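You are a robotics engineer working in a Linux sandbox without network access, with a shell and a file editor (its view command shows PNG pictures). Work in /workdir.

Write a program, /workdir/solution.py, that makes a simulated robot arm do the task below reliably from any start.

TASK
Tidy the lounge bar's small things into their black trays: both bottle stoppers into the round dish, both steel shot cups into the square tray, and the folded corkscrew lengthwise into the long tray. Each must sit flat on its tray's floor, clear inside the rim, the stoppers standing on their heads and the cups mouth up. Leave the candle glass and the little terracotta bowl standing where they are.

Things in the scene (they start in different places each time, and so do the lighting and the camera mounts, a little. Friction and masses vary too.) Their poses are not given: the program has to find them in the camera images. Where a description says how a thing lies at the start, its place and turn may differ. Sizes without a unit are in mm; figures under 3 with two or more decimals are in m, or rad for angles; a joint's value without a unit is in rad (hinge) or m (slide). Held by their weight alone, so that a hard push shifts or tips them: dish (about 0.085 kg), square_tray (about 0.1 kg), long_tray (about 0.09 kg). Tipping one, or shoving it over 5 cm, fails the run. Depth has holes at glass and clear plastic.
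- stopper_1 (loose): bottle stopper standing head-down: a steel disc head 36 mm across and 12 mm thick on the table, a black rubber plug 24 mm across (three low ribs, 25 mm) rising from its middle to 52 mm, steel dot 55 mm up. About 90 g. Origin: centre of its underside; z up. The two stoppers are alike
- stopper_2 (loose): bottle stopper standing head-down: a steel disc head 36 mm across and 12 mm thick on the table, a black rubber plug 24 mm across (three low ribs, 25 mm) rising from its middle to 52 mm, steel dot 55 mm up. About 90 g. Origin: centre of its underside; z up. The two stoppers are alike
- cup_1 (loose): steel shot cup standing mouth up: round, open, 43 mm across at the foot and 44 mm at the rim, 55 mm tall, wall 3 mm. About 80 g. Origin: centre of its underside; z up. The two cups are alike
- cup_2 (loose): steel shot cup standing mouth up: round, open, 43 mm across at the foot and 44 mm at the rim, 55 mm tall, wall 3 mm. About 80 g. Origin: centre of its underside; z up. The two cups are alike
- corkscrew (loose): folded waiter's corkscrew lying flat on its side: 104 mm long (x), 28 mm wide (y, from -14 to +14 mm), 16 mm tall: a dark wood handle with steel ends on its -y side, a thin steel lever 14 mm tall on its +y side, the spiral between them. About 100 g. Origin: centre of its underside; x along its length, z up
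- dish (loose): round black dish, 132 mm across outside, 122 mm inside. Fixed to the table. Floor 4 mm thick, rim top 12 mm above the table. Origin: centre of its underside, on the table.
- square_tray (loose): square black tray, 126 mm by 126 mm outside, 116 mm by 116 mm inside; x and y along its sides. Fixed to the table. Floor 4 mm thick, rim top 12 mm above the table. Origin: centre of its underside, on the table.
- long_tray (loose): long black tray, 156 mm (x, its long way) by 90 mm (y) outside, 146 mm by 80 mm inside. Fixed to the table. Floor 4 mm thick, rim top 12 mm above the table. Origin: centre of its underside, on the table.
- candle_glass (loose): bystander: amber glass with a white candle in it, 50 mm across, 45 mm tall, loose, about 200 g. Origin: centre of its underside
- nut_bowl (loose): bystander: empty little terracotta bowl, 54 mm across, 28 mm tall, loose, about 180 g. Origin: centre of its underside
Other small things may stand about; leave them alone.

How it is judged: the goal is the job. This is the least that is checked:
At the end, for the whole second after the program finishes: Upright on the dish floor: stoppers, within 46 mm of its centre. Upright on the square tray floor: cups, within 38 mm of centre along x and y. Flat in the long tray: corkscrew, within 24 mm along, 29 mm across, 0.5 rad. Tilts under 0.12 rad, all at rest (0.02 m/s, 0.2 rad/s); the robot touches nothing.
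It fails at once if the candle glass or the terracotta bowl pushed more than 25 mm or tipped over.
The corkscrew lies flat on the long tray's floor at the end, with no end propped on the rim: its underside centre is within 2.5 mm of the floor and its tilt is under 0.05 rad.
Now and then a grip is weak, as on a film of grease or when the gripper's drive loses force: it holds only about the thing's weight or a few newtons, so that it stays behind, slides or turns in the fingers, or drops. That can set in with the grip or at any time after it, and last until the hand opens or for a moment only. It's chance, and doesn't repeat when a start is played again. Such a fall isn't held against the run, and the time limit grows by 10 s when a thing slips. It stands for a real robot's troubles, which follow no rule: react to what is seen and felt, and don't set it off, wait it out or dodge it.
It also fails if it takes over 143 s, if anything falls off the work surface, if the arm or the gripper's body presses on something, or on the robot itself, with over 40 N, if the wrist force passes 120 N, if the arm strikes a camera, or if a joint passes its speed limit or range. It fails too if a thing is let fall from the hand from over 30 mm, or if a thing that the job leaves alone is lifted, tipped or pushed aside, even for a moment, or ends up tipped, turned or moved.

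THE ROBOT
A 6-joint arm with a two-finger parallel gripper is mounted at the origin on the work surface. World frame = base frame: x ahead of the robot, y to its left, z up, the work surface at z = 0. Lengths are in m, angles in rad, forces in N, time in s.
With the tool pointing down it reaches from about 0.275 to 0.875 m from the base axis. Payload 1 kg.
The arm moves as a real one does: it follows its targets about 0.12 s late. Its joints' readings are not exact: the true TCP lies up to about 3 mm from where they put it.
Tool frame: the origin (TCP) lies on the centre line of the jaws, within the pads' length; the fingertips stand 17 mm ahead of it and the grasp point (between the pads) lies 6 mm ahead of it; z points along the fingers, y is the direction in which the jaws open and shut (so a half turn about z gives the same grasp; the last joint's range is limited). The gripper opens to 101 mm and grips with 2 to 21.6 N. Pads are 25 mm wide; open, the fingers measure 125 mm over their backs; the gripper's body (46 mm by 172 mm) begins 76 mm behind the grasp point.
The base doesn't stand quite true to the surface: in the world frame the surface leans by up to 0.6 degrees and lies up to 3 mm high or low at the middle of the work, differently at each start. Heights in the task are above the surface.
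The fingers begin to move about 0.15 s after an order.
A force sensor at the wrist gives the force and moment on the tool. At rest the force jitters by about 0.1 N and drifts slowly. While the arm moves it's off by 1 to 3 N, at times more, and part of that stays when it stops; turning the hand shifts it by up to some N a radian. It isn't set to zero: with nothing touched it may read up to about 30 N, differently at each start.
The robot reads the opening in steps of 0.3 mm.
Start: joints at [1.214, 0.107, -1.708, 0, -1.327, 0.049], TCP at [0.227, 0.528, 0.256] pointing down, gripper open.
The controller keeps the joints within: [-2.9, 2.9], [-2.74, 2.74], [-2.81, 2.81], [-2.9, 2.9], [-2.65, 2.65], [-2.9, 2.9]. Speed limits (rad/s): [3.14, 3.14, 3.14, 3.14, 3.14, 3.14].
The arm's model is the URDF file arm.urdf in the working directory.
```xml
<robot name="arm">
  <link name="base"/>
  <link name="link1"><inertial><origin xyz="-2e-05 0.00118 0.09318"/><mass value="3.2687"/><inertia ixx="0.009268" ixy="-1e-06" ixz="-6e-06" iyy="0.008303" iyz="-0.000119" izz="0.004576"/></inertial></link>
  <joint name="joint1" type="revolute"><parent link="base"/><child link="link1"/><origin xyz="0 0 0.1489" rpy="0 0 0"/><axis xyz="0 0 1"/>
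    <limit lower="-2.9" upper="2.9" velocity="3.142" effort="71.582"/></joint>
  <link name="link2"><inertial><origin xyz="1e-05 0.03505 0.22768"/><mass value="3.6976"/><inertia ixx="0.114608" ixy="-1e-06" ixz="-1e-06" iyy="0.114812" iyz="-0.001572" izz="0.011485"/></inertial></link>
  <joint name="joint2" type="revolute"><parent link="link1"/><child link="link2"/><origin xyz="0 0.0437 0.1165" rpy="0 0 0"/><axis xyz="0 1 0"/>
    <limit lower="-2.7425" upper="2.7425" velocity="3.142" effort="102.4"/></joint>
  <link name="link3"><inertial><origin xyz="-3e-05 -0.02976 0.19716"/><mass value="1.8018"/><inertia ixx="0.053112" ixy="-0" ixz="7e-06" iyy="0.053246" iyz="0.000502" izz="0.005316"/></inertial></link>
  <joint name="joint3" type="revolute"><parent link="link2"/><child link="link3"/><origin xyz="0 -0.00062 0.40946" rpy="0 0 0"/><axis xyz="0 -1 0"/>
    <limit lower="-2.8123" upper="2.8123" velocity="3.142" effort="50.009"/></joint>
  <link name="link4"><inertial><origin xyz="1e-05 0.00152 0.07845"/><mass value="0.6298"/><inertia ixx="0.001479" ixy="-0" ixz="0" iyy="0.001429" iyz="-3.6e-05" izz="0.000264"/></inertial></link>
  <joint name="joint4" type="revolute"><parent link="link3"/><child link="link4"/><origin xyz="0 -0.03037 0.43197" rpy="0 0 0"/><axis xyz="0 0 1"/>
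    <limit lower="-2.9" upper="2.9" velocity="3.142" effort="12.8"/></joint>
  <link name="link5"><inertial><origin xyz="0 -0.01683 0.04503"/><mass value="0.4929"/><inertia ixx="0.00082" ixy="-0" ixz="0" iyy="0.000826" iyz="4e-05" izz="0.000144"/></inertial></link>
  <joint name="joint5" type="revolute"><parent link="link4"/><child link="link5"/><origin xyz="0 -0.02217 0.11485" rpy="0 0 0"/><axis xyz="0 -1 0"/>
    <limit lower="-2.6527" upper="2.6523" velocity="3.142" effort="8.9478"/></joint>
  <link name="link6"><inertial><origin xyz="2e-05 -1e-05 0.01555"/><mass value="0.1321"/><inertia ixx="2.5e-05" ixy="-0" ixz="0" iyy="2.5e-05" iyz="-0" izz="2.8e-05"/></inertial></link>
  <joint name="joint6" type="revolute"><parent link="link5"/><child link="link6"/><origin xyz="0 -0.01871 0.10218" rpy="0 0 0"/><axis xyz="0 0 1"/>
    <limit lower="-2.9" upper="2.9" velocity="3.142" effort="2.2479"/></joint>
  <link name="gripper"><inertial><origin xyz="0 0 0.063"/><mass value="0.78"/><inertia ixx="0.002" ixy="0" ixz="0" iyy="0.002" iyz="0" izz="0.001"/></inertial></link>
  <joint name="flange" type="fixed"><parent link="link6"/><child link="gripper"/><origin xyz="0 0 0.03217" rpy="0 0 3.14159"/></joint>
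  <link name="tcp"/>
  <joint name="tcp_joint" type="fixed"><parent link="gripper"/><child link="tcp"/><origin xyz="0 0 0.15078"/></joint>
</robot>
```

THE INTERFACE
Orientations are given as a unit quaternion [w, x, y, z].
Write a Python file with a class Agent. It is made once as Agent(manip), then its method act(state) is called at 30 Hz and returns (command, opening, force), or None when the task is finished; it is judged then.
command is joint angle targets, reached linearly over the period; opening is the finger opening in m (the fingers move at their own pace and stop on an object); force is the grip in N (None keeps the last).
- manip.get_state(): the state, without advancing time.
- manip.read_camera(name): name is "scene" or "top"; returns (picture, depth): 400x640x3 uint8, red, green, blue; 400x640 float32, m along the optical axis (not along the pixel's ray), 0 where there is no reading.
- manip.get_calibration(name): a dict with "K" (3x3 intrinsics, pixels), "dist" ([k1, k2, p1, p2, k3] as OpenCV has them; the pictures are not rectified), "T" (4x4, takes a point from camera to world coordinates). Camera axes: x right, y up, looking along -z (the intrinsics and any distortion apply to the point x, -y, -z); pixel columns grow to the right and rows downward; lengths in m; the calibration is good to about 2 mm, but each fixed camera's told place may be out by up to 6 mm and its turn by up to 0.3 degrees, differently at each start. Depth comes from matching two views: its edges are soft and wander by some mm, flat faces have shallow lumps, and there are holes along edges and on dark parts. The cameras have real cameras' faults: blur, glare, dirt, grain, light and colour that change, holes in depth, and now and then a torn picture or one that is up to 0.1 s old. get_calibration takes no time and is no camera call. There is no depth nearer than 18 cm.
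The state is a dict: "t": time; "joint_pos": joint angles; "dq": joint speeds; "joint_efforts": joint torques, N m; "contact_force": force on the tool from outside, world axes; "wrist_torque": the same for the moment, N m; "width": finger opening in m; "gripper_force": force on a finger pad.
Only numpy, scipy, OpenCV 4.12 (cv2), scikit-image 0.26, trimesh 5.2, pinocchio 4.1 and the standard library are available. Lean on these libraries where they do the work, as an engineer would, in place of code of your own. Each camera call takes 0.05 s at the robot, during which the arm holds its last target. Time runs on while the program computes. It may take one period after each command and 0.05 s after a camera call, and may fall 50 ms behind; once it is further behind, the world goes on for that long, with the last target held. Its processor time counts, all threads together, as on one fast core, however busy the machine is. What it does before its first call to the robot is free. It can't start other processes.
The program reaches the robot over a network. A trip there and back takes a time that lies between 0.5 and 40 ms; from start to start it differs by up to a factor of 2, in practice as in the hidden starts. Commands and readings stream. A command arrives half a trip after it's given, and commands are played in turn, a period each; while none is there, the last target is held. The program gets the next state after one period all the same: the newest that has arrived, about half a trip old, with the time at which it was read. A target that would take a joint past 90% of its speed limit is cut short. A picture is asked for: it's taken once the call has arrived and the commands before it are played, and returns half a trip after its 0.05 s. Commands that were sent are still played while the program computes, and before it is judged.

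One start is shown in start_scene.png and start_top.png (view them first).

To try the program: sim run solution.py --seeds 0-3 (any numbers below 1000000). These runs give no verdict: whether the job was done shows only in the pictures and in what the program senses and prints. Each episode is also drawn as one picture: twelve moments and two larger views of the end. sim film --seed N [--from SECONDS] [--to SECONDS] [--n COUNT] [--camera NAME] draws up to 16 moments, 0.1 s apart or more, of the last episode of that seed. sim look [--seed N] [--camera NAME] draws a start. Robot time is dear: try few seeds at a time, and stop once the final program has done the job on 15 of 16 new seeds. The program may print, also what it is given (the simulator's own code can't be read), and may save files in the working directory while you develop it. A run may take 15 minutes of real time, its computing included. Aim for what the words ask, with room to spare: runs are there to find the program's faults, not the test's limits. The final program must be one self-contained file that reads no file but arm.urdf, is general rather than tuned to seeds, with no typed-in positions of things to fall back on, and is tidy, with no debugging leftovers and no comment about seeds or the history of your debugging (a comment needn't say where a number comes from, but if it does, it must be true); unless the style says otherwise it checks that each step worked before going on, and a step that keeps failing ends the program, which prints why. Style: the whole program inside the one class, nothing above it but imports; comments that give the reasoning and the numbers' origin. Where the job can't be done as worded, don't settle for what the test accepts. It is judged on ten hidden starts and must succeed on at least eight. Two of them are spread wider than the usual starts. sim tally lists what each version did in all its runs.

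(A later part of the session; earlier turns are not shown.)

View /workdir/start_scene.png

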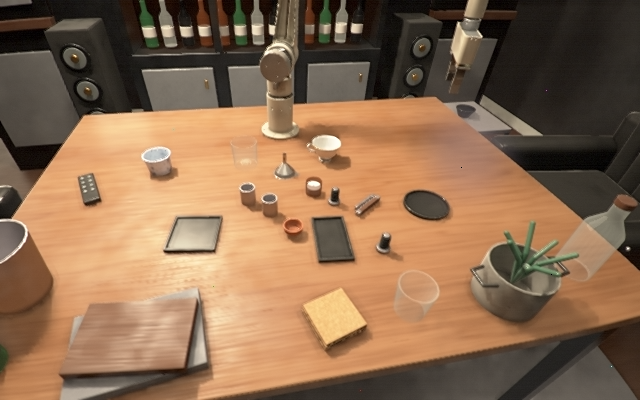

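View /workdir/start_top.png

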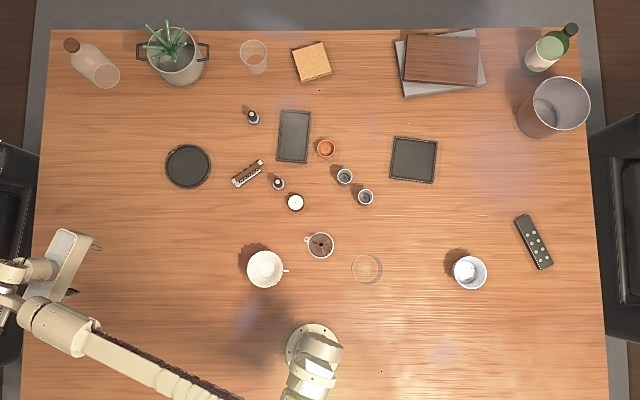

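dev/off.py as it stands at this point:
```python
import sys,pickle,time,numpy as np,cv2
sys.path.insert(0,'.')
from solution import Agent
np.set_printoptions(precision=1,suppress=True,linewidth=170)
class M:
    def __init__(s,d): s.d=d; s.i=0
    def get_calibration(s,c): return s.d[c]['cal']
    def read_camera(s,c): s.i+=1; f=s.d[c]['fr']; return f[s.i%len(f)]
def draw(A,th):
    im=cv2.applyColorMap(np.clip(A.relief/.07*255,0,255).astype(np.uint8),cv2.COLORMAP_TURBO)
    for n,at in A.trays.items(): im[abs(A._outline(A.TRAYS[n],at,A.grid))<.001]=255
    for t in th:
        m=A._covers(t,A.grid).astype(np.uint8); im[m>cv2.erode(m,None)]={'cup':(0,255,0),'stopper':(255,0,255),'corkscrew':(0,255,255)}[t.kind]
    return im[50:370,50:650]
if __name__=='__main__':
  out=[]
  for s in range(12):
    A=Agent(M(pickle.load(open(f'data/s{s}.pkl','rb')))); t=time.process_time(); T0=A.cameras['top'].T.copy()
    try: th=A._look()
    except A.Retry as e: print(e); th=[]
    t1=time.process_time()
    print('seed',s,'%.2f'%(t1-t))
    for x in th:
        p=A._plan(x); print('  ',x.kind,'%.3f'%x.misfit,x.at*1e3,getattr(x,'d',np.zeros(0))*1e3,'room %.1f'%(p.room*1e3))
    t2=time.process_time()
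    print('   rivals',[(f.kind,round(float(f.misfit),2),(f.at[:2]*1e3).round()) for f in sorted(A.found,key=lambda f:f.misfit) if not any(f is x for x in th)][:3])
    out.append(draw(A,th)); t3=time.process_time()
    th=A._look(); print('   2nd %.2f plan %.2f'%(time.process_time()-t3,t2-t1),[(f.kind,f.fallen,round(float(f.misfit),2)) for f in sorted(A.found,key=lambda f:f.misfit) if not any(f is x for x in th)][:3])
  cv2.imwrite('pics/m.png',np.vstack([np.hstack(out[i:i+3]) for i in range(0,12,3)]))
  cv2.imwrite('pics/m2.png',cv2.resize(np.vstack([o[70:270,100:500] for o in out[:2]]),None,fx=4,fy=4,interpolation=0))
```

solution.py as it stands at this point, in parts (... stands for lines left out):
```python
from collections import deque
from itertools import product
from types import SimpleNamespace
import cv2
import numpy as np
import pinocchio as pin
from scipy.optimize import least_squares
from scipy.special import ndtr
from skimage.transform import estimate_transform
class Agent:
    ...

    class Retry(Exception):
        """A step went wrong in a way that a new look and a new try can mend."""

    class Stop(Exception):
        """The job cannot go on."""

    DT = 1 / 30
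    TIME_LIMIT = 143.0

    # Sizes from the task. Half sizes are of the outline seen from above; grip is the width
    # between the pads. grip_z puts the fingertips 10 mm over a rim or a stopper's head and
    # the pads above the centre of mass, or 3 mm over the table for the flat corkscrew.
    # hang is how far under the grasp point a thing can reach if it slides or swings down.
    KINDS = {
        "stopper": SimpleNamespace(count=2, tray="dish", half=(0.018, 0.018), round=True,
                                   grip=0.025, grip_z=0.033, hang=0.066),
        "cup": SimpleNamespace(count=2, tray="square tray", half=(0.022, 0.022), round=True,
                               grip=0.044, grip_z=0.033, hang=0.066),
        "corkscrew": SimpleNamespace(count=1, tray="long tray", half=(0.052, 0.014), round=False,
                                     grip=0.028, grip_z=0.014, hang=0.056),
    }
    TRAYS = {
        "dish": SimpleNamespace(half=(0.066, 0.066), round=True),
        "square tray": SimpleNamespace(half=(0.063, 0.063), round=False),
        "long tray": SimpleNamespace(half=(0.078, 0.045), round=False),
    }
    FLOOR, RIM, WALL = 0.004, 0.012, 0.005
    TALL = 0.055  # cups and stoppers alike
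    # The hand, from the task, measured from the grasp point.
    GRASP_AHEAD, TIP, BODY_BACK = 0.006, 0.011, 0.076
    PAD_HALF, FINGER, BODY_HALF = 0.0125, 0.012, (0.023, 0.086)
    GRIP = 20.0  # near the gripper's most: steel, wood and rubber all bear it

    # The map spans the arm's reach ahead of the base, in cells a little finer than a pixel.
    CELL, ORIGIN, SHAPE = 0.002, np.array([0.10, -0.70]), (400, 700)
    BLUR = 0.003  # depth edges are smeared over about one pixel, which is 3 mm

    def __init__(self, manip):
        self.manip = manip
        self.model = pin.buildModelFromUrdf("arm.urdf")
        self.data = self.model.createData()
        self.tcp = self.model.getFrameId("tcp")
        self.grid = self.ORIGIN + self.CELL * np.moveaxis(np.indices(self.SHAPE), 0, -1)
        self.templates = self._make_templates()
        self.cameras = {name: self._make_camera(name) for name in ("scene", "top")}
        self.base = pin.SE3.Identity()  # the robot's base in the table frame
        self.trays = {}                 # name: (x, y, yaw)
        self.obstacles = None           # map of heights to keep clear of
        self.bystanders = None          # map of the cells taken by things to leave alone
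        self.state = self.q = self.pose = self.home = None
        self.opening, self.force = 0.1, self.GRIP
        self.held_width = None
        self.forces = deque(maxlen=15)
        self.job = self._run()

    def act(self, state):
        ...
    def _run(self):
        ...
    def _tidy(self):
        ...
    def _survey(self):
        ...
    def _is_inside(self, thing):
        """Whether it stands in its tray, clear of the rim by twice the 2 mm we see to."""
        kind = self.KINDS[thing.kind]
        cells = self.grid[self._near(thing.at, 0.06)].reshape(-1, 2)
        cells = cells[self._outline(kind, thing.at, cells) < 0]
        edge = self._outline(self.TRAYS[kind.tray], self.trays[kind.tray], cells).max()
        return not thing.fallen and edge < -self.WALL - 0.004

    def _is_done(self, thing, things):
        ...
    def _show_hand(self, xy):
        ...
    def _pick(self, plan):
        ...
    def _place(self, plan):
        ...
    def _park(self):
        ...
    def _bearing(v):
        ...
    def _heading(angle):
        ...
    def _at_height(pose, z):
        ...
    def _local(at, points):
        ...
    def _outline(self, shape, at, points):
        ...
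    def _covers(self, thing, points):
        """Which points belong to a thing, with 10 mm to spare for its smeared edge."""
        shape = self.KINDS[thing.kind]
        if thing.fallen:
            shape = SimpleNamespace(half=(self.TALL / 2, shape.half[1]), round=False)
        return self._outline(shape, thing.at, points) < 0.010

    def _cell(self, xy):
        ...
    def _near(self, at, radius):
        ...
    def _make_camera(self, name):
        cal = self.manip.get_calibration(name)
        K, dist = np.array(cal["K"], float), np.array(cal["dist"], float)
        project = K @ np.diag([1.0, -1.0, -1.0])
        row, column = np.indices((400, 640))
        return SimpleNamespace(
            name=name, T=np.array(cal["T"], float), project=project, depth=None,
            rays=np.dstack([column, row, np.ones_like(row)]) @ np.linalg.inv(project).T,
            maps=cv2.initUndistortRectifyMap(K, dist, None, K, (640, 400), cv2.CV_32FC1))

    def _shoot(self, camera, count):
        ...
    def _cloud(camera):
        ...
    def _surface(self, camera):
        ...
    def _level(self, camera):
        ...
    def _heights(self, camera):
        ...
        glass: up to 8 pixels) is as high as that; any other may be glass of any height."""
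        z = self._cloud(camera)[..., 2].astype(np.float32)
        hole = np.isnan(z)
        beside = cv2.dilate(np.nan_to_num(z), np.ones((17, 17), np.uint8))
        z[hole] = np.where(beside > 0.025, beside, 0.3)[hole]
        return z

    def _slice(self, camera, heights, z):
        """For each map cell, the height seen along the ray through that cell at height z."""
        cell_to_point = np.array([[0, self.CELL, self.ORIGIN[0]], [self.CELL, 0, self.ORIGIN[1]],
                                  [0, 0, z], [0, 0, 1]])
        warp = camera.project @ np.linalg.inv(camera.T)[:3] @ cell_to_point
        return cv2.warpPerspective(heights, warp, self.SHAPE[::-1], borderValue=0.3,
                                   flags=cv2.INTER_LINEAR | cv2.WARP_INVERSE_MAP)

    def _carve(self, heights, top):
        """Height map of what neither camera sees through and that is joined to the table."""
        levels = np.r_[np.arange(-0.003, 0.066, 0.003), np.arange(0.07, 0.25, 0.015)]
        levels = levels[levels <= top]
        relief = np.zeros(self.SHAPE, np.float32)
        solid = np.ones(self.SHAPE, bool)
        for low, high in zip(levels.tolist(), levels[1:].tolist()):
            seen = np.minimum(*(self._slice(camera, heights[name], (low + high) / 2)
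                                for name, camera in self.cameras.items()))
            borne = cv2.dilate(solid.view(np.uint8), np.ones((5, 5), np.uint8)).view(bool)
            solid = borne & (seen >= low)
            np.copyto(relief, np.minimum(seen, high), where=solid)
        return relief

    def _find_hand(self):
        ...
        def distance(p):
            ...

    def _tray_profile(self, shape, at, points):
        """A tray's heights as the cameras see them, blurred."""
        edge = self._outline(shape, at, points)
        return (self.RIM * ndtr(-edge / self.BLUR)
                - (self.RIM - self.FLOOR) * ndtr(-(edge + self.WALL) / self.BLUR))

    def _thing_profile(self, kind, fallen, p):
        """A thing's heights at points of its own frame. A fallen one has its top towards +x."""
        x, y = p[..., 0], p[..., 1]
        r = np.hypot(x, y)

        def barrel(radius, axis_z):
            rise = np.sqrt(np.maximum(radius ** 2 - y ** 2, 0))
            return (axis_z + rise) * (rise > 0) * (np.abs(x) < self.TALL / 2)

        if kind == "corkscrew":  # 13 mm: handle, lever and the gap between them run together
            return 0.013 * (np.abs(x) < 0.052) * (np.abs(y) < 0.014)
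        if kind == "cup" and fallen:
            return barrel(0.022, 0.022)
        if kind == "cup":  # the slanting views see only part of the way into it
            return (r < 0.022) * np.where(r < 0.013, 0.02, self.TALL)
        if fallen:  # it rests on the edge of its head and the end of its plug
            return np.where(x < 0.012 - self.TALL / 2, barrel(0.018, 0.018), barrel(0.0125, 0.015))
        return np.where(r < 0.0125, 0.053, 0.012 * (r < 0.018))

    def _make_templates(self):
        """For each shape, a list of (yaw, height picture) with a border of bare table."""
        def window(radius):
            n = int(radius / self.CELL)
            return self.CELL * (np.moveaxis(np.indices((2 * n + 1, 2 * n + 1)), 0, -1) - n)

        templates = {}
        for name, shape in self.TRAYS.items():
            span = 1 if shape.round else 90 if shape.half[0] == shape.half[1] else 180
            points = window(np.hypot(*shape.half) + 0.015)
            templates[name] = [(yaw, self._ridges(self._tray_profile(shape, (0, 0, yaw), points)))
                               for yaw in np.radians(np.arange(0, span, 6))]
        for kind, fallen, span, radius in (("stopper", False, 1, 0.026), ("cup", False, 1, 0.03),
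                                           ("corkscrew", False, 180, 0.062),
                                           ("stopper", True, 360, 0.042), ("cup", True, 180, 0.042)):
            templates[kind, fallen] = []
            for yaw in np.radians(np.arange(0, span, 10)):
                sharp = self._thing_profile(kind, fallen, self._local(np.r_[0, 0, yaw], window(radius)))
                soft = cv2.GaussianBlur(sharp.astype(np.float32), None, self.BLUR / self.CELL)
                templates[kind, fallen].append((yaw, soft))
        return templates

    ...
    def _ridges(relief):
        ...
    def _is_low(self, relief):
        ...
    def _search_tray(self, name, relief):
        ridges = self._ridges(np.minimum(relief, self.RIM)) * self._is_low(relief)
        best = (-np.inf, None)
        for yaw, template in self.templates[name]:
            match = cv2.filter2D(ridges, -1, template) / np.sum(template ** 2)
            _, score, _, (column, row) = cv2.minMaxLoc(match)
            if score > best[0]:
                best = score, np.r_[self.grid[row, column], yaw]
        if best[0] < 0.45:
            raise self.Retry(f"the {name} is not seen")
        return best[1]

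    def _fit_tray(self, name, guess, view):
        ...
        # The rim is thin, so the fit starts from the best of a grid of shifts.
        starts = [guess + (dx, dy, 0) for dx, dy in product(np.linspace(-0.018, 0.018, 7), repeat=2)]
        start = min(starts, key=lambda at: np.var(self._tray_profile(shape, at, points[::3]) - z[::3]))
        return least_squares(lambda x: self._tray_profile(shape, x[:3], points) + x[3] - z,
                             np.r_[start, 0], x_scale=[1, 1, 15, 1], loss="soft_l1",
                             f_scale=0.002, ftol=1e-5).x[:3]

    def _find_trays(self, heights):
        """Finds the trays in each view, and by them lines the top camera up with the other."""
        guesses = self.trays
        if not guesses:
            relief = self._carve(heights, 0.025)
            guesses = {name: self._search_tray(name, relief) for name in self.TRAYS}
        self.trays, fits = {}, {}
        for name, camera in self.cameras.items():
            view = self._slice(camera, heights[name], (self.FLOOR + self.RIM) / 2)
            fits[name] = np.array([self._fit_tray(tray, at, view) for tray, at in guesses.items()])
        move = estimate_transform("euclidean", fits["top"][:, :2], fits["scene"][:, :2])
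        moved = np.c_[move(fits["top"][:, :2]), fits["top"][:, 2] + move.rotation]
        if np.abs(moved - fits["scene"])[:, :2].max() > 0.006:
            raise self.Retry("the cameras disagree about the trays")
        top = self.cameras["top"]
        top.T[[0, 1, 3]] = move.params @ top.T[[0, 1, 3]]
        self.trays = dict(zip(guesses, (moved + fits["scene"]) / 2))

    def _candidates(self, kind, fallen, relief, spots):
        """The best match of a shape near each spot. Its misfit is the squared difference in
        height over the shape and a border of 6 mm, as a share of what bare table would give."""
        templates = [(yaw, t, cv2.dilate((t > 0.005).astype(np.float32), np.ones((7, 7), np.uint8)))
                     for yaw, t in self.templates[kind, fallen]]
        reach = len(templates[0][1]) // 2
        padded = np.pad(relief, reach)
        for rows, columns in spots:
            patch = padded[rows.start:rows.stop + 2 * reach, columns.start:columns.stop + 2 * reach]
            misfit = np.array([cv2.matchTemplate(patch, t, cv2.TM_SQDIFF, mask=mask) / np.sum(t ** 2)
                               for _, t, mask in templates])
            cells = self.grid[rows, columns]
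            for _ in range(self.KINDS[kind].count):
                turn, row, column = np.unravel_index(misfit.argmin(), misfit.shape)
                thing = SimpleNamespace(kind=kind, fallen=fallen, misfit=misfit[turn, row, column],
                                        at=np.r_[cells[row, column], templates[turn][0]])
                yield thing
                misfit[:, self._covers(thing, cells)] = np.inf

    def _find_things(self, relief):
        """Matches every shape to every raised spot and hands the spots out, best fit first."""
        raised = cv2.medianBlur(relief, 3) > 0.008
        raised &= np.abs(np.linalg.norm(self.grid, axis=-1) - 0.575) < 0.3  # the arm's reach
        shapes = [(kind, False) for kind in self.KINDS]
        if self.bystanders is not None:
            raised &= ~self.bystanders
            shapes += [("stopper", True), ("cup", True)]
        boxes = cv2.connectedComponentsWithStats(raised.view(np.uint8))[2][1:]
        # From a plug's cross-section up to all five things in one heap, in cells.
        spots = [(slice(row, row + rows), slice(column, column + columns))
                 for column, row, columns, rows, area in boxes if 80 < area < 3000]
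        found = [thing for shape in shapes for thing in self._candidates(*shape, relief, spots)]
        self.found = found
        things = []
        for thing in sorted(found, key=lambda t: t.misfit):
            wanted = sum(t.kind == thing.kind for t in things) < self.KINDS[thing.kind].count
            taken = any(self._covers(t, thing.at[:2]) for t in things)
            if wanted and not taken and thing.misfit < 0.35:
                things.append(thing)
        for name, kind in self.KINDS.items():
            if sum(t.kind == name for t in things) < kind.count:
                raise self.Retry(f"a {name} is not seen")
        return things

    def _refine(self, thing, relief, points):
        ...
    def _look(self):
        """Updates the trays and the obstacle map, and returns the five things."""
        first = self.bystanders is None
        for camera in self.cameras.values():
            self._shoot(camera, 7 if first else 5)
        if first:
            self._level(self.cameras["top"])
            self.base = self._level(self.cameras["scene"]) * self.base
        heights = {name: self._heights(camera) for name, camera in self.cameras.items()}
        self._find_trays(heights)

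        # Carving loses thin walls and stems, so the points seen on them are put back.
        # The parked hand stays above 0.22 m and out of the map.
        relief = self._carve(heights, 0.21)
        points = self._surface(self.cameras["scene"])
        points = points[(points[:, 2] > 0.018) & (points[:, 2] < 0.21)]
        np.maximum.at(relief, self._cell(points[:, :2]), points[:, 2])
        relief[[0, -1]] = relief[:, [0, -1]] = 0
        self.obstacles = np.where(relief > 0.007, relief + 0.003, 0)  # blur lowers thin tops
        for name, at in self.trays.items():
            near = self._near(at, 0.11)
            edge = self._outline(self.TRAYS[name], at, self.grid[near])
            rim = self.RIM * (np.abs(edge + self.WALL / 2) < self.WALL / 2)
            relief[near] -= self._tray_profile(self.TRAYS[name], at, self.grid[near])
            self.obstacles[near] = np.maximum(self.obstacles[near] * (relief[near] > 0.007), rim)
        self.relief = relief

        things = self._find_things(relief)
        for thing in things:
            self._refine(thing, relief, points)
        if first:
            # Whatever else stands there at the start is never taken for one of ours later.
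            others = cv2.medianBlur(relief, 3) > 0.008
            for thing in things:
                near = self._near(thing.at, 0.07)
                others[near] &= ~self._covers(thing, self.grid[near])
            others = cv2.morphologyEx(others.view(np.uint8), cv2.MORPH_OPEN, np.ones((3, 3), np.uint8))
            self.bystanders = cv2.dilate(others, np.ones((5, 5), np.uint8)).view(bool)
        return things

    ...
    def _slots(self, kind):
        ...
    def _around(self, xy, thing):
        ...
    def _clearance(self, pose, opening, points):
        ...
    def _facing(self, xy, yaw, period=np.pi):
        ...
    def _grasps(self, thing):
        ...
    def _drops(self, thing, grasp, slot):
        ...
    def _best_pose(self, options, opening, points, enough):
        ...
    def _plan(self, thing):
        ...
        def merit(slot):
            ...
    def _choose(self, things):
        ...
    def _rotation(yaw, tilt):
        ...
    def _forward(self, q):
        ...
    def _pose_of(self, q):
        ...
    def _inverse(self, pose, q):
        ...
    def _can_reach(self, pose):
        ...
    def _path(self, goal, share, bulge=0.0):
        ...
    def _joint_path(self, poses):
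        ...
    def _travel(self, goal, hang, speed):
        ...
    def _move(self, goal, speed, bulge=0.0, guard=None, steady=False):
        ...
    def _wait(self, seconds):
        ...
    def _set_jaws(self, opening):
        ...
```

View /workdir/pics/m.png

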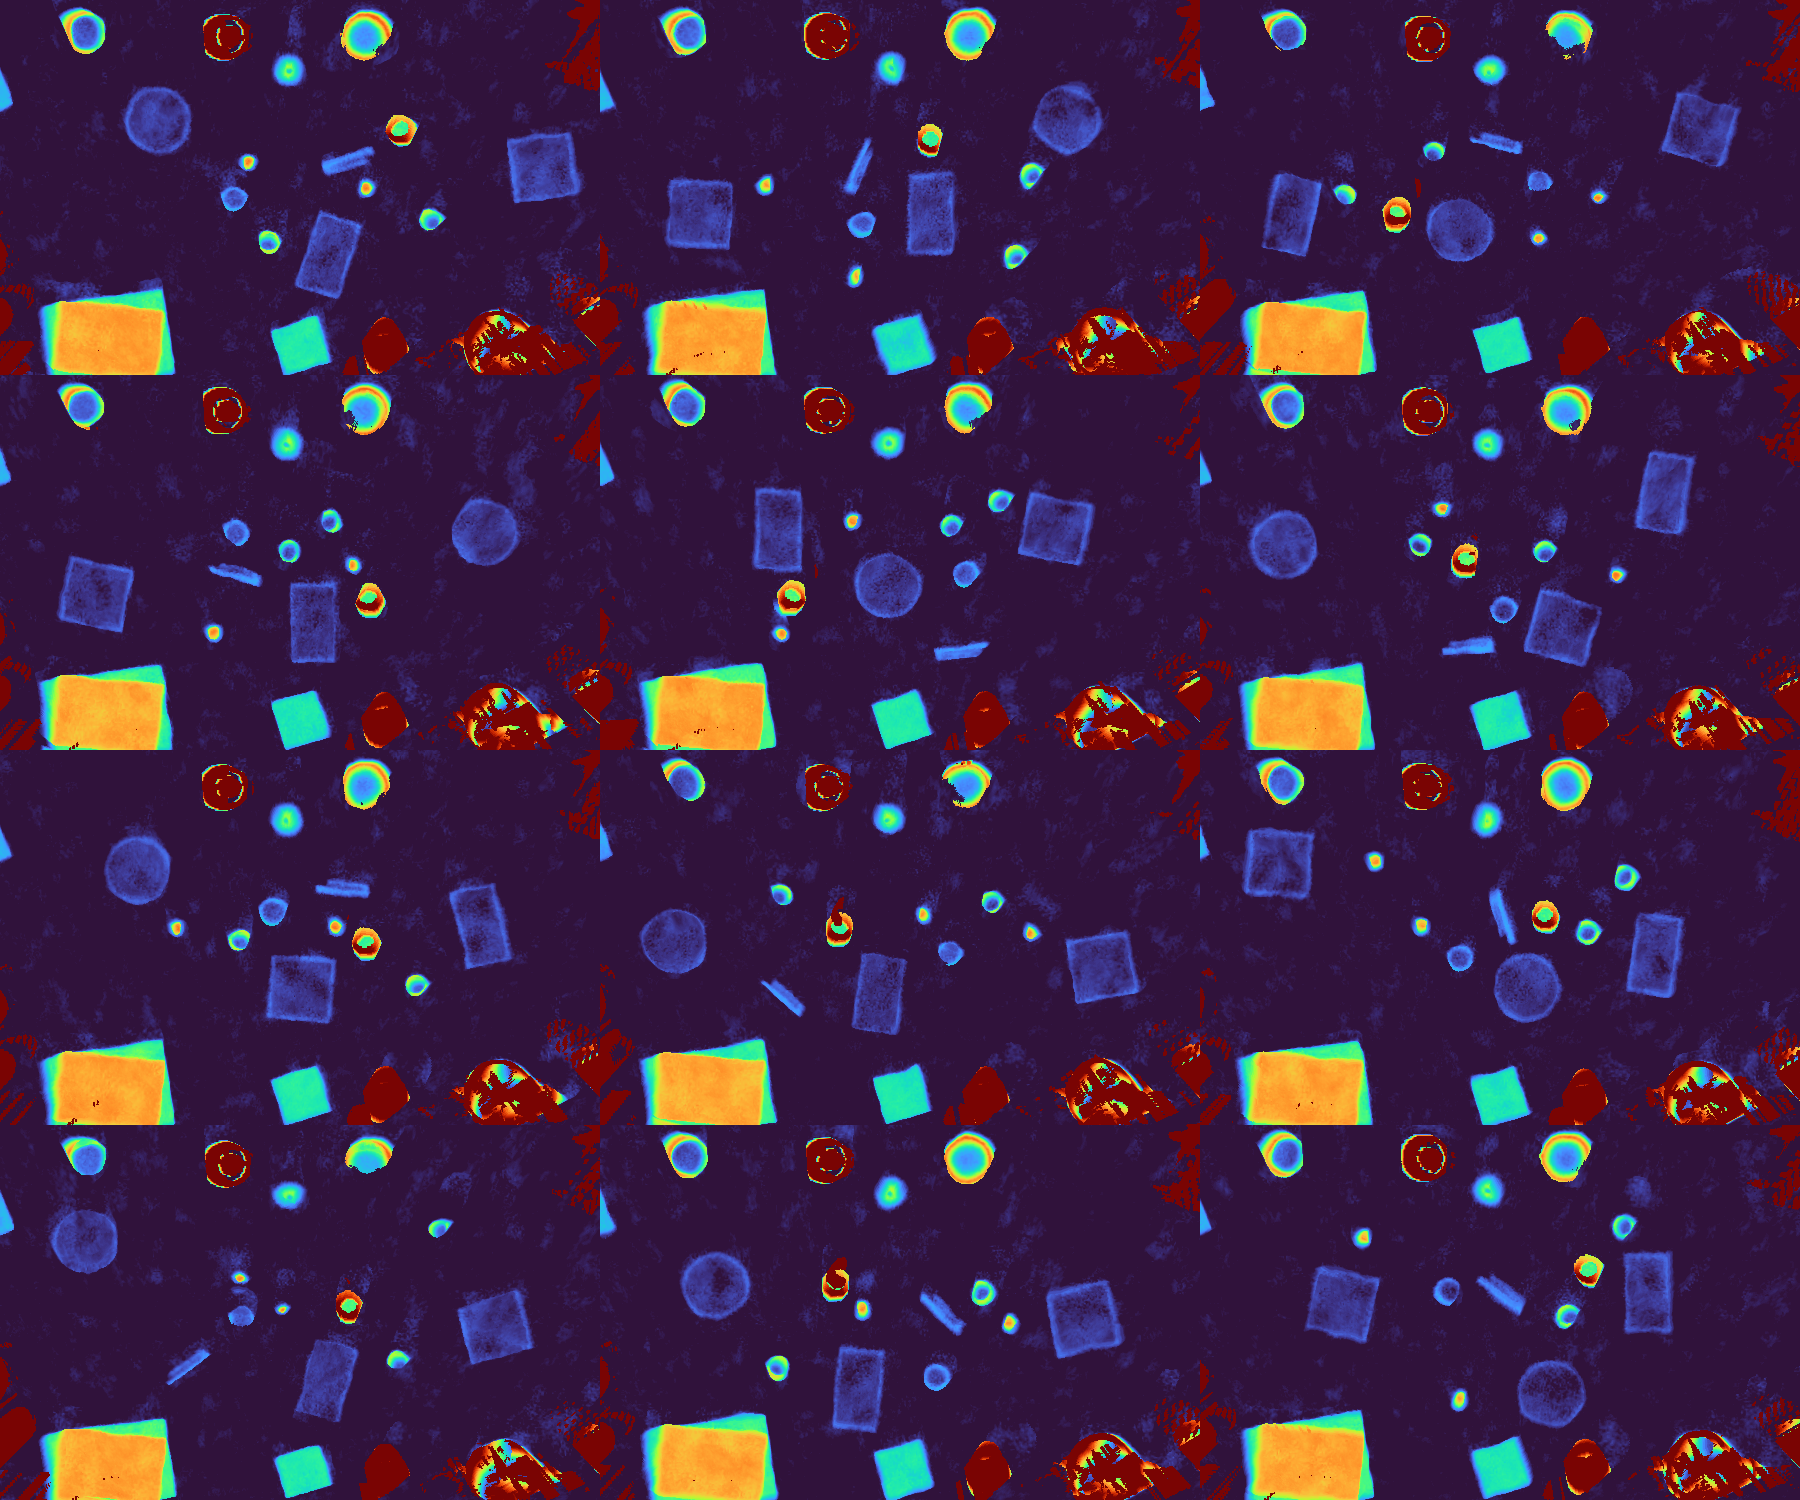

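```bash
cd /workdir; cat > dev/ed.py <<'E'
import re
class Ed:
    def __init__(s): s.t=open('/workdir/solution.py').read()
    def r(s,a,b):
        assert s.t.count(a)==1,(s.t.count(a),a); s.t=s.t.replace(a,b)
    def f(s,name,new):
        m=re.search(r'    def %s\(.*?\n\n(?=    (def |@|# ---))'%name,s.t,re.S); assert m,name
        s.t=s.t[:m.start()]+(new.strip('\n')+'\n\n' if new else '')+s.t[m.end():]
    def w(s): open('/workdir/solution.py','w').write(s.t)
E
cat > /tmp/e1.py <<'E'
import sys; sys.path.insert(0,'/workdir/dev')
from ed import Ed
e=Ed()
e.f('_thing_profile','''
    def _make_skins(self):
        """Points 1 mm apart on each kind of thing in each way it may rest. One that lies on
        its side has its top towards +x."""
        def lathe(*outline):
            line = np.vstack([np.linspace(a, b, int(np.hypot(*np.subtract(a, b))) + 1)
                              for a, b in zip(outline, outline[1:])])
            return np.array([(r * np.cos(a), r * np.sin(a), z) for r, z in line
                             for a in np.linspace(0, 2 * np.pi, int(2 * np.pi * r) + 1)]) / 1000

        def block(*spans):
            return np.mgrid[tuple(slice(a, b + 1) for a, b in spans)].reshape(3, -1).T / 1000

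        def tipped(skin, angle):
            skin = (skin - (0, 0, self.TALL / 2)) @ pin.rpy.rotate("y", angle).T
            return skin - (0, 0, skin[:, 2].min())

        stopper = lathe((0, 0), (18, 0), (18, 12), (12, 12), (12, 52), (5, 52), (0, 55))
        cup = lathe((0, 0), (21.5, 0), (22, 55), (19, 55), (18.5, 3), (0, 3))
        return {
            ("stopper", "upright"): stopper,
            ("cup", "upright"): cup,
            # Handle, spiral and lever run together into a block about 13 mm high.
            ("corkscrew", "upright"): block((-52, 52), (-14, 14), (6, 13)),
            # It rests on its head's edge and its plug's end: 6 mm down in 40 is 0.15 rad.
            ("stopper", "lying"): tipped(stopper, np.pi / 2 + 0.15),
            ("cup", "lying"): tipped(cup, np.pi / 2),
            ("cup", "inverted"): tipped(cup, np.pi),
        }
''')
a=e.t.index('        for kind, fallen, span, radius in'); b=e.t.index('        return templates')
e.t=e.t[:a]+'''        for (kind, rest), skin in self.skins.items():
            span = 360 if rest == "lying" else 1 if self.KINDS[kind].round else 180
            reach = int(np.linalg.norm(skin[:, :2], axis=1).max() / self.CELL) + 5
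            templates[kind, rest] = []
            for yaw in np.radians(np.arange(0, span, 10)):
                cells = np.rint(self._local(np.r_[0, 0, -yaw], skin[:, :2]) / self.CELL) + reach
                sharp = np.zeros((2 * reach + 1,) * 2, np.float32)
                np.maximum.at(sharp, tuple(cells.astype(int).T), skin[:, 2])
                soft = cv2.GaussianBlur(sharp, None, self.BLUR / self.CELL)
                templates[kind, rest].append((yaw, soft))
'''+e.t[b:]
e.r("        self.templates = self._make_templates()","        self.skins = self._make_skins()\n        self.templates = self._make_templates()")
e.r('''            relief = self._carve(heights, 0.025)
            guesses = {name: self._search_tray(name, relief) for name in self.TRAYS}
        self.trays, fits = {}, {}
        for name, camera in self.cameras.items():
            view = self._slice(camera, heights[name], (self.FLOOR + self.RIM) / 2)
            fits[name] = np.array([self._fit_tray(tray, at, view) for tray, at in guesses.items()])
''','''            guesses = {name: self._search_tray(name, views["top"]) for name in self.TRAYS}
        self.trays = {}  # should the fit fail, the next look searches afresh
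        fits = {name: np.array([self._fit_tray(tray, at, view) for tray, at in guesses.items()])
                for name, view in views.items()}
''')
e.r("        guesses = self.trays\n","""        views = {name: self._slice(camera, (self.FLOOR + self.RIM) / 2)
                 for name, camera in self.cameras.items()}
        guesses = self.trays
""")
e.r("def _find_trays(self, heights)","def _find_trays(self)")
e.r("def _slice(self, camera, heights, z)","def _slice(self, camera, z)")
e.r("warpPerspective(heights,","warpPerspective(camera.heights,")
e.r("def _carve(self, heights, top)","def _carve(self)")
e.r("np.arange(0.07, 0.25, 0.015)]\n        levels = levels[levels <= top]\n","np.linspace(0.07, self.CEILING, 10)]\n")
e.r("""self._slice(camera, heights[name], (low + high) / 2)
                                for name, camera in self.cameras.items()))""","""self._slice(camera, (low + high) / 2)
                                for camera in self.cameras.values()))""")
e.r("""        heights = {name: self._heights(camera) for name, camera in self.cameras.items()}
        self._find_trays(heights)""","""        for camera in self.cameras.values():
            camera.heights = self._heights(camera)
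        self._find_trays()""")
e.r("        # The parked hand stays above 0.22 m and out of the map.\n        relief = self._carve(heights, 0.21)","        relief = self._carve()")
e.r("(points[:, 2] < 0.21)]","(points[:, 2] < self.CEILING)]")
e.r("    BLUR = 0.003 ","    CEILING = 0.21  # the parked hand stays above this, and so out of the map\n    BLUR = 0.003 ")
e.r("depth=None,","depth=None, heights=None,")
e.f('_candidates','''
    def _candidates(self, kind, rest, relief, spots):
        """Rough matches of a shape in the map, which are cheap enough to try everywhere."""
        templates = [(yaw, t, cv2.dilate((t > 0.005).astype(np.float32), np.ones((7, 7), np.uint8)))
                     for yaw, t in self.templates[kind, rest]]
        reach = len(templates[0][1]) // 2
        padded = np.pad(relief, reach)
        for rows, columns in spots:
            patch = padded[rows.start:rows.stop + 2 * reach, columns.start:columns.stop + 2 * reach]
            # Squared differences in height, scaled so that bare table gives 1.
            misfit = np.array([cv2.matchTemplate(patch, t, cv2.TM_SQDIFF, mask=mask) / np.sum(t ** 2)
                               for _, t, mask in templates])
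            cells = self.grid[rows, columns]
            while misfit.min() < 0.55:
                turn, row, column = np.unravel_index(misfit.argmin(), misfit.shape)
                at = np.r_[cells[row, column], templates[turn][0]]
                # From above, a lying cup's two ends look alike.
                for flip in (0, np.pi) if rest == "lying" else (0,):
                    thing = SimpleNamespace(kind=kind, rest=rest, at=at + (0, 0, flip))
                    thing.rough = misfit.min()
                    yield thing
                misfit[:, np.linalg.norm(cells - at[:2], axis=-1) < 0.03] = np.inf

    def _compare(self, camera, skin):
        """Draws a skin as the camera would see it and slides it over what the camera did see.
        Returns the squared error, what bare table would give, and the best shift in x and y."""
        eye, centre = camera.T[:3, 3], skin.mean(axis=0)
        project = camera.project @ camera.T[:3, :3].T
        pixels = (skin - eye) @ project.T
        pixels = pixels[:, :2] / pixels[:, 2:]
        low, high = pixels.min(axis=0).astype(int) - 3, pixels.max(axis=0).astype(int) + 5
        if np.any(low < 3) or np.any(high + 3 > (640, 400)):
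            return 0, 0, np.zeros(2)
        fine = np.zeros(2 * (high - low)[::-1], np.float32)
        np.maximum.at(fine, tuple((2 * (pixels - low) + 1).astype(int).T[::-1]),
                      skin[:, 2].astype(np.float32))
        drawn = cv2.GaussianBlur(cv2.resize(fine, None, fx=0.5, fy=0.5), None, self.SIG)
        window = slice(low[1] - 3, high[1] + 3), slice(low[0] - 3, high[0] + 3)
        seen = camera.heights[window]

        # Pixels that show something standing in front of the thing say nothing about it.
        rays = camera.rays[window] @ camera.T[:3, :3].T
        ground = (eye + rays * ((seen - eye[2]) / rays[..., 2])[..., None])[..., :2]
        sight = self._heading(self._bearing(eye - centre))
        hidden = (ground @ sight > (skin[:, :2] @ sight).max() + 0.008) & (seen > self.RIM)
        box = np.ones((3, 3), np.uint8)
        mask = cv2.dilate(np.float32(drawn > 0.005), box)
        mask *= 1 - cv2.dilate(np.float32(hidden), box)[3:-3, 3:-3]

        errors = cv2.matchTemplate(seen, drawn, cv2.TM_SQDIFF, mask=mask)
        row, column = np.add(np.unravel_index(errors[1:-1, 1:-1].argmin(), (5, 5)), 1)
        slide = np.array([column - 3, row - 3, 0.0])
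        for axis, (a, b, c) in enumerate((errors[row, column - 1:column + 2],
                                          errors[row - 1:row + 2, column])):
            slide[axis] += np.clip((a - c) / max(2 * (a - 2 * b + c), 1e-9), -0.5, 0.5)  # parabola
        pixel = project @ (centre - eye)
        ray = np.linalg.solve(project, pixel / pixel[2] + slide)
        shift = eye + ray * (centre - eye)[2] / ray[2] - centre
        return errors[row, column], np.sum(mask * drawn ** 2), shift[:2]

    def _verify(self, thing):
        """Rates a candidate in both cameras and moves it to where they see it best."""
        skin = self.skins[thing.kind, thing.rest]
        in_tray = any(self._outline(self.TRAYS[name], at, thing.at[:2]) < 0
                      for name, at in self.trays.items())
        skin = skin @ pin.rpy.rotate("z", thing.at[2]).T + (*thing.at[:2], self.FLOOR * in_tray)
        error, bare, shift = map(np.array, zip(*(self._compare(camera, skin)
                                                 for camera in self.cameras.values())))
        thing.misfit = np.inf
        if bare.any():
            thing.misfit = error.sum() / bare.sum()
            thing.d = np.r_[shift.ravel(), error / (bare + 1e-9)]
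            thing.at[:2] += np.average(shift, axis=0, weights=bare / np.sqrt(np.abs(error) + 1e-9))
        return thing
''')
e.r("    DT = 1 / 30","    SIG = 1.0\n    DT = 1 / 30")
e.r("""        shapes = [(kind, False) for kind in self.KINDS]
""","""        shapes = [(kind, "upright") for kind in self.KINDS]
""")
e.r("""shapes += [("stopper", True), ("cup", True)]""","shapes = list(self.skins)")
e.r("found = [thing for shape in shapes for thing in self._candidates(*shape, relief, spots)]","found = [self._verify(thing) for shape in shapes\n                 for thing in self._candidates(*shape, relief, spots)]")
e.f('_refine','''
    def _straighten(self, thing, relief):
        """Improves on the templates' 10 degree steps for the corkscrew, by the smallest box
        around it; its moments would be skewed by the lever, which is shorter than the handle."""
        near = self._near(thing.at, 0.07)
        cells = self.grid[near][self._covers(thing, self.grid[near]) & (relief[near] > 0.006)]
        centre, size, angle = cv2.minAreaRect(cells.astype(np.float32))
        yaw = np.radians(angle) + (np.pi / 2 if size[0] < size[1] else 0)
        thing.d = np.r_[thing.d, centre - thing.at[:2], np.sin(yaw - thing.at[2]), size]
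        thing.at = np.r_[centre, yaw]
''')
e.r("            self._refine(thing, relief, points)","            if not self.KINDS[thing.kind].round:\n                self._straighten(thing, relief)")
e.r("return not thing.fallen and","return thing.rest == \"upright\" and")
e.t=e.t.replace("thing.fallen",'thing.rest == "lying"')
e.r("        if best[0] < 0.45:","        self.dbg = getattr(self,'dbg',[])+[round(best[0],2)]\n        if best[0] < 0.45:")
e.w()
E
python /tmp/e1.py; sed -i "s/f.fallen/f.rest/; s/print('seed',s,/print('seed',s,A.dbg,/; s/'%.3f'%x.misfit/'%.3f %.2f'%(x.misfit,x.rough)/" dev/off.py; OMP_NUM_THREADS=1 OPENBLAS_NUM_THREADS=1 python dev/off.py
```

```text
seed 0 [0.74, 0.77, 0.8] 2.15
   stopper 0.023 0.05 [525.8 131.3   0. ] [ 1.3 -0.9 -1.9 -0.4 20.1 25.5] room 20.0
   cup 0.030 0.35 [634.8 -62.2   0. ] [ 2.4 -0.2 -2.4 -0.2 23.8 45.6] room 20.0
   stopper 0.031 0.07 [ 474.5 -103.5    0. ] [ 1.6  0.4 -0.7  0.5 31.4 31.3] room 20.0
   cup 0.041 0.43 [589.  259.2   0. ] [-0.1 -1.3 -3.2  0.4 23.9 73.1] room 20.0
   corkscrew 0.183 0.15 [ 472.1   96.2 1876.7] [  2.1  -8.5  -0.5  -1.9 197.6 173.   -0.6   7.  -43.2  32.  108. ] room 16.1
   rivals [('stopper', 0.29, array([619., -65.])), ('stopper', 0.3, array([576., 252.])), ('stopper', 0.3, array([404., 188.]))]
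   2nd 1.36 plan 0.04 [('cup', 'inverted', 0.17), ('cup', 'inverted', 0.18), ('cup', 'lying', 0.19)]
seed 1 [0.69, 0.77, 0.75] 2.06
   stopper 0.013 0.06 [704.7 -93.1   0. ] [-0.1 -0.4 -2.9  2.8 13.  14.2] room 20.0
   stopper 0.027 0.07 [ 523.3 -270.7    0. ] [ 2.9  0.  -1.2 -1.9 19.5 36.7] room 20.0
   cup 0.030 0.43 [504.  252.7   0. ] [-1.4 -2.2 -3.4  0.8 18.8 49.7] room 20.0
   cup 0.043 0.45 [665.2 221.8   0. ] [-0.1 -2.4 -2.6 -1.8 26.7 76.8] room 20.0
   corkscrew 0.131 0.15 [ 486.4  -84.4 2717.4] [ -1.1  -1.2   1.1   0.2  97.  157.1  -1.5   2.1 -75.1  30.  111.1] room 17.5
   rivals [('cup', 0.18, array([439.,  51.])), ('corkscrew', 0.26, array([507., -94.])), ('stopper', 0.28, array([651., 217.]))]
   2nd 1.22 plan 0.03 [('cup', 'inverted', 0.16), ('cup', 'inverted', 0.18), ('cup', 'lying', 0.2)]
seed 2 [0.67, 0.78, 0.89] 2.23
   cup 0.027 0.43 [ 535.4 -308.3    0. ] [ 0.1  2.  -2.3  0.9 16.8 49.2] room 20.0
   stopper 0.029 0.11 [541.  196.4   0. ] [ 0.7 -2.3  1.3 -0.8 31.7 26.6] room 20.0
   stopper 0.043 0.06 [621.9  77.2   0. ] [ 1.  -1.5 -1.4 -0.  43.2 43.2] room 20.0
   cup 0.045 0.32 [ 448.3 -131.2    0. ] [ -1.7   0.4  -1.6   2.1  19.6 102.2] room 20.0
   corkscrew 0.132 0.18 [ 429.6   -7.4 1325.8] [  2.    1.4   1.5  -0.4  86.6 163.6  -2.1   0.1 -70.4 105.7  33. ] room 16.1
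   rivals [('stopper', 0.29, array([ 522., -300.])), ('stopper', 0.3, array([874., -21.])), ('stopper', 0.31, array([841., -31.]))]
   2nd 1.01 plan 0.04 [('cup', 'inverted', 0.15), ('cup', 'lying', 0.18), ('cup', 'inverted', 0.23)]
seed 3 [0.74, 0.8, 0.65] 2.16
   stopper 0.026 0.07 [ 665.3 -171.3    0. ] [ 0.3 -1.4 -1.8  3.2 27.  23.1] room 20.0
   stopper 0.030 0.09 [530.1 107.    0. ] [ 2.8 -0.4  1.4 -1.7 30.8 28.2] room 20.0
   cup 0.051 0.29 [443.   63.7   0. ] [  1.5   0.3  -0.7  -2.5  21.2 121.2] room 20.0
   cup 0.063 0.34 [502.6 -22.    0. ] [  0.9  -2.6  -1.1   1.2  15.  180.5] room 20.0
   corkscrew 0.166 0.28 [ 544.8 -127.2 1288.2] [  -3.7   -3.2    0.6   -0.2   94.4  235.5   -1.2    0.8 -107.8  106.3   29.9] room 16.2
   rivals [('stopper', 0.29, array([874., -23.])), ('stopper', 0.31, array([588., 134.])), ('stopper', 0.32, array([848., -31.]))]
   2nd 1.30 plan 0.04 [('cup', 'lying', 0.24), ('cup', 'inverted', 0.25), ('cup', 'inverted', 0.25)]
seed 4 [0.7, 0.81, 0.73] 1.81
   stopper 0.023 0.07 [440.1 -96.    0. ] [ 4.9 -1.  -1.   1.2 22.5 23.9] room 20.0
   cup 0.046 0.29 [400.6 197.4   0. ] [ 2.1 -1.2 -2.3  0.4 34.3 68.4] room 20.0
   cup 0.059 0.34 [449.7  99.9   0. ] [ 0.7 -2.7 -2.4 -0.6 42.4 96.2] room 20.0
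   corkscrew 0.099 0.13 [ 699.6  122.8 1687.9] [ -0.2  -2.    0.1   0.1  99.9  97.8   1.7   1.8 -57.4  31.4 108.4] room 8.3
   stopper 0.101 0.07 [ 664.9 -237.6    0. ] [  3.9  -0.3  -1.6   0.9 129.6  48.7] room 20.0
   rivals [('corkscrew', 0.26, array([700.,  99.])), ('stopper', 0.29, array([874., -22.])), ('stopper', 0.33, array([ 582., -206.]))]
   2nd 0.96 plan 0.04 [('cup', 'inverted', 0.23), ('cup', 'inverted', 0.24), ('cup', 'lying', 0.24)]
seed 5 [0.78, 0.75, 0.75] 1.24
   stopper 0.025 0.10 [548.8 232.2   0. ] [ 0.7 -1.4  0.9 -2.1 29.9 20.2] room 20.0
   cup 0.034 0.37 [501.6  86.5   0. ] [-0.5 -2.  -0.2 -0.2 21.2 61.3] room 20.0
   stopper 0.041 0.08 [ 417.  -116.7    0. ] [-0.5  1.  -1.9  1.7 20.8 62.4] room 20.0
   cup 0.053 0.35 [ 489.7 -160.1    0. ] [  0.    1.9  -1.9   1.6  17.7 132.5] room 20.0
   corkscrew 0.149 0.19 [ 691.8  -63.5 1605.3] [  -0.    -0.2   -0.    -0.7  112.5  199.7   -2.1   -1.  -139.6   30.5  102.1] room 16.0
   rivals [('stopper', 0.29, array([294., -27.])), ('stopper', 0.3, array([511., -63.])), ('stopper', 0.3, array([875., -25.]))]
   2nd 0.74 plan 0.02 [('cup', 'inverted', 0.23), ('cup', 'inverted', 0.23), ('cup', 'lying', 0.24)]
seed 6 [0.72, 0.8, 0.81] 1.21
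   stopper 0.025 0.10 [ 504.4 -246.9    0. ] [ 0.7 -0.1  0.3  2.  32.3 16.5] room 20.0
   stopper 0.033 0.07 [502.2  68.6   0. ] [ 2.6 -1.1 -2.3 -1.8 32.1 33.7] room 20.0
   cup 0.034 0.39 [ 528.7 -123.     0. ] [ 1.1 -1.7 -0.2  0.6 23.2 56.5] room 20.0
   cup 0.045 0.41 [619.  229.7   0. ] [ 2.2 -2.1 -1.7 -2.8 26.8 81.4] room 20.0
   corkscrew 0.168 0.20 [ 422.4   84.2 1508.4] [  1.    0.5  -1.6  -1.7  93.5 212.6  -3.4   0.7 -62.4 104.8  31.4] room 16.1
   rivals [('stopper', 0.3, array([525., 121.])), ('stopper', 0.31, array([293., -28.])), ('stopper', 0.31, array([874., -22.]))]
   2nd 0.90 plan 0.02 [('cup', 'inverted', 0.16), ('cup', 'inverted', 0.18), ('cup', 'lying', 0.2)]
seed 7 [0.77, 0.76, 0.72] 1.95
   stopper 0.022 0.05 [513.7 261.4   0. ] [ 2.2 -2.  -2.  -2.9 30.9 11.8] room 20.0
   stopper 0.032 0.07 [477.9  47.5   0. ] [ 5.9 -0.3 -2.9 -0.7 28.9 35.5] room 20.0
   cup 0.034 0.31 [ 437.  -234.3    0. ] [ 1.8  1.9 -1.2  1.4 16.8 70.7] room 20.0
   cup 0.048 0.30 [452.2 183.1   0. ] [ 1.2 -3.3 -2.3 -2.  27.7 88.9] room 20.0
   corkscrew 0.129 0.17 [ 636.6 -232.   856.7] [  1.   -0.6  -0.2   0.  115.8 147.8  -1.9   0.3 -16.  100.9  31.3] room 16.0
   rivals [('stopper', 0.3, array([ 495., -115.])), ('stopper', 0.3, array([874., -20.])), ('corkscrew', 0.31, array([ 653., -215.]))]
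   2nd 1.06 plan 0.04 [('cup', 'inverted', 0.2), ('cup', 'lying', 0.22), ('cup', 'inverted', 0.23)]
seed 8 [0.75, 0.76, 0.73] 1.99
   stopper 0.027 0.07 [ 375.9 -248.7    0. ] [ 4.1  1.3  0.2  1.2 34.3 19.3] room 20.0
   cup 0.040 0.21 [515.6 174.9   0. ] [ 1.  -1.3 -3.  -0.6 31.8 56.5] room 20.0
   cup 0.040 0.30 [408.2 247.4   0. ] [ 4.2 -2.3 -3.1 -3.3 18.3 78.5] room 20.0
   stopper 0.043 0.09 [ 504.8 -156.1    0. ] [ 4.4  0.6 -2.9  3.3 45.8 38.8] room 20.0
   corkscrew 0.138 0.13 [486.3   4.1 321.8] [  2.1  -0.7   1.1  -0.9 126.6 147.1   0.7   0.9 -27.3 111.9  30.4] room 16.0
   rivals [('cup', 0.18, array([486.,  90.])), ('corkscrew', 0.28, array([464.,  -3.])), ('stopper', 0.3, array([475.,  81.]))]
   2nd 1.25 plan 0.05 [('cup', 'inverted', 0.21), ('cup', 'inverted', 0.22), ('cup', 'lying', 0.25)]
seed 9 [0.82, 0.8, 0.72] 2.19
   stopper 0.027 0.05 [ 449.2 -121.1    0. ] [ 3.1  0.7 -0.5  1.  30.6 22. ] room 20.0
   cup 0.031 0.34 [614.6 193.    0. ] [ 1.8 -1.4 -2.5  0.1 19.5 55. ] room 20.0
   stopper 0.032 0.11 [512.1 -35.8   0. ] [ 0.3 -1.  -0.   1.3 38.6 24.5] room 20.0
   cup 0.060 0.34 [350.4 274.1   0. ] [  1.   -4.1  -1.   -3.5  28.2 108.6] room 20.0
   corkscrew 0.124 0.17 [ 623.8 -228.3 2183.3] [  2.3  -1.   -0.6   0.2  80.4 183.9  -1.4  -1.8 -85.5  30.6 108.8] room 16.1
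   rivals [('corkscrew', 0.27, array([ 611., -208.])), ('stopper', 0.29, array([874., -21.])), ('stopper', 0.3, array([492.,  87.]))]
   2nd 1.30 plan 0.04 [('cup', 'inverted', 0.18), ('cup', 'lying', 0.19), ('cup', 'lying', 0.24)]
seed 10 [0.74, 0.78, 0.75] 2.19
   stopper 0.032 0.10 [549.2 216.7   0. ] [ 0.8 -1.4 -2.2 -1.2 37.7 26.3] room 20.0
   stopper 0.044 0.09 [521.8 -75.    0. ] [ 1.6  0.7 -2.7  1.4 33.3 56.3] room 20.0
   cup 0.048 0.24 [490.3 162.9   0. ] [  3.4  -0.9  -1.5  -1.7  20.8 104.7] room 20.0
   cup 0.061 0.37 [ 637.9 -244.6    0. ] [ 0.7 -1.3 -1.9  0.9 47.7 93.8] room 20.0
   corkscrew 0.130 0.21 [527.6  84.7 741.9] [   0.6   -0.8    0.4   -1.    63.7  183.7   -0.9    1.5 -130.3  107.5   31. ] room 16.1
   rivals [('stopper', 0.29, array([ 465., -119.])), ('corkscrew', 0.29, array([513.,  68.])), ('stopper', 0.3, array([877., -20.]))]
   2nd 1.36 plan 0.04 [('cup', 'inverted', 0.16), ('cup', 'lying', 0.19), ('cup', 'inverted', 0.2)]
seed 11 [0.76, 0.83, 0.87] 2.11
   stopper 0.028 0.08 [ 381.6 -276.1    0. ] [ 3.   1.4  0.4 -1.3 35.  21. ] room 20.0
   stopper 0.044 0.11 [702.5 -85.5   0. ] [ 1.9  1.2 -1.9 -0.6 34.5 61.2] room 20.0
   cup 0.073 0.32 [359.7 237.    0. ] [  0.3  -3.1  -2.2  -2.9  27.3 150.6] room 20.0
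   corkscrew 0.127 0.19 [490.6  -1.8 909.8] [  -0.2   -0.3    5.     4.4   56.2  185.    -3.2   -1.3 -137.   108.8   32.6] room 17.3
   cup 0.160 0.44 [537.4 126.    0. ] [  3.5  -3.7  -0.7  -0.3 195.   82. ] room 20.0
   rivals [('corkscrew', 0.28, array([507.,  17.])), ('stopper', 0.29, array([437., 160.])), ('stopper', 0.3, array([875., -27.]))]
   2nd 1.29 plan 0.05 [('cup', 'inverted', 0.25), ('cup', 'inverted', 0.27), ('corkscrew', 'upright', 0.29)]
```

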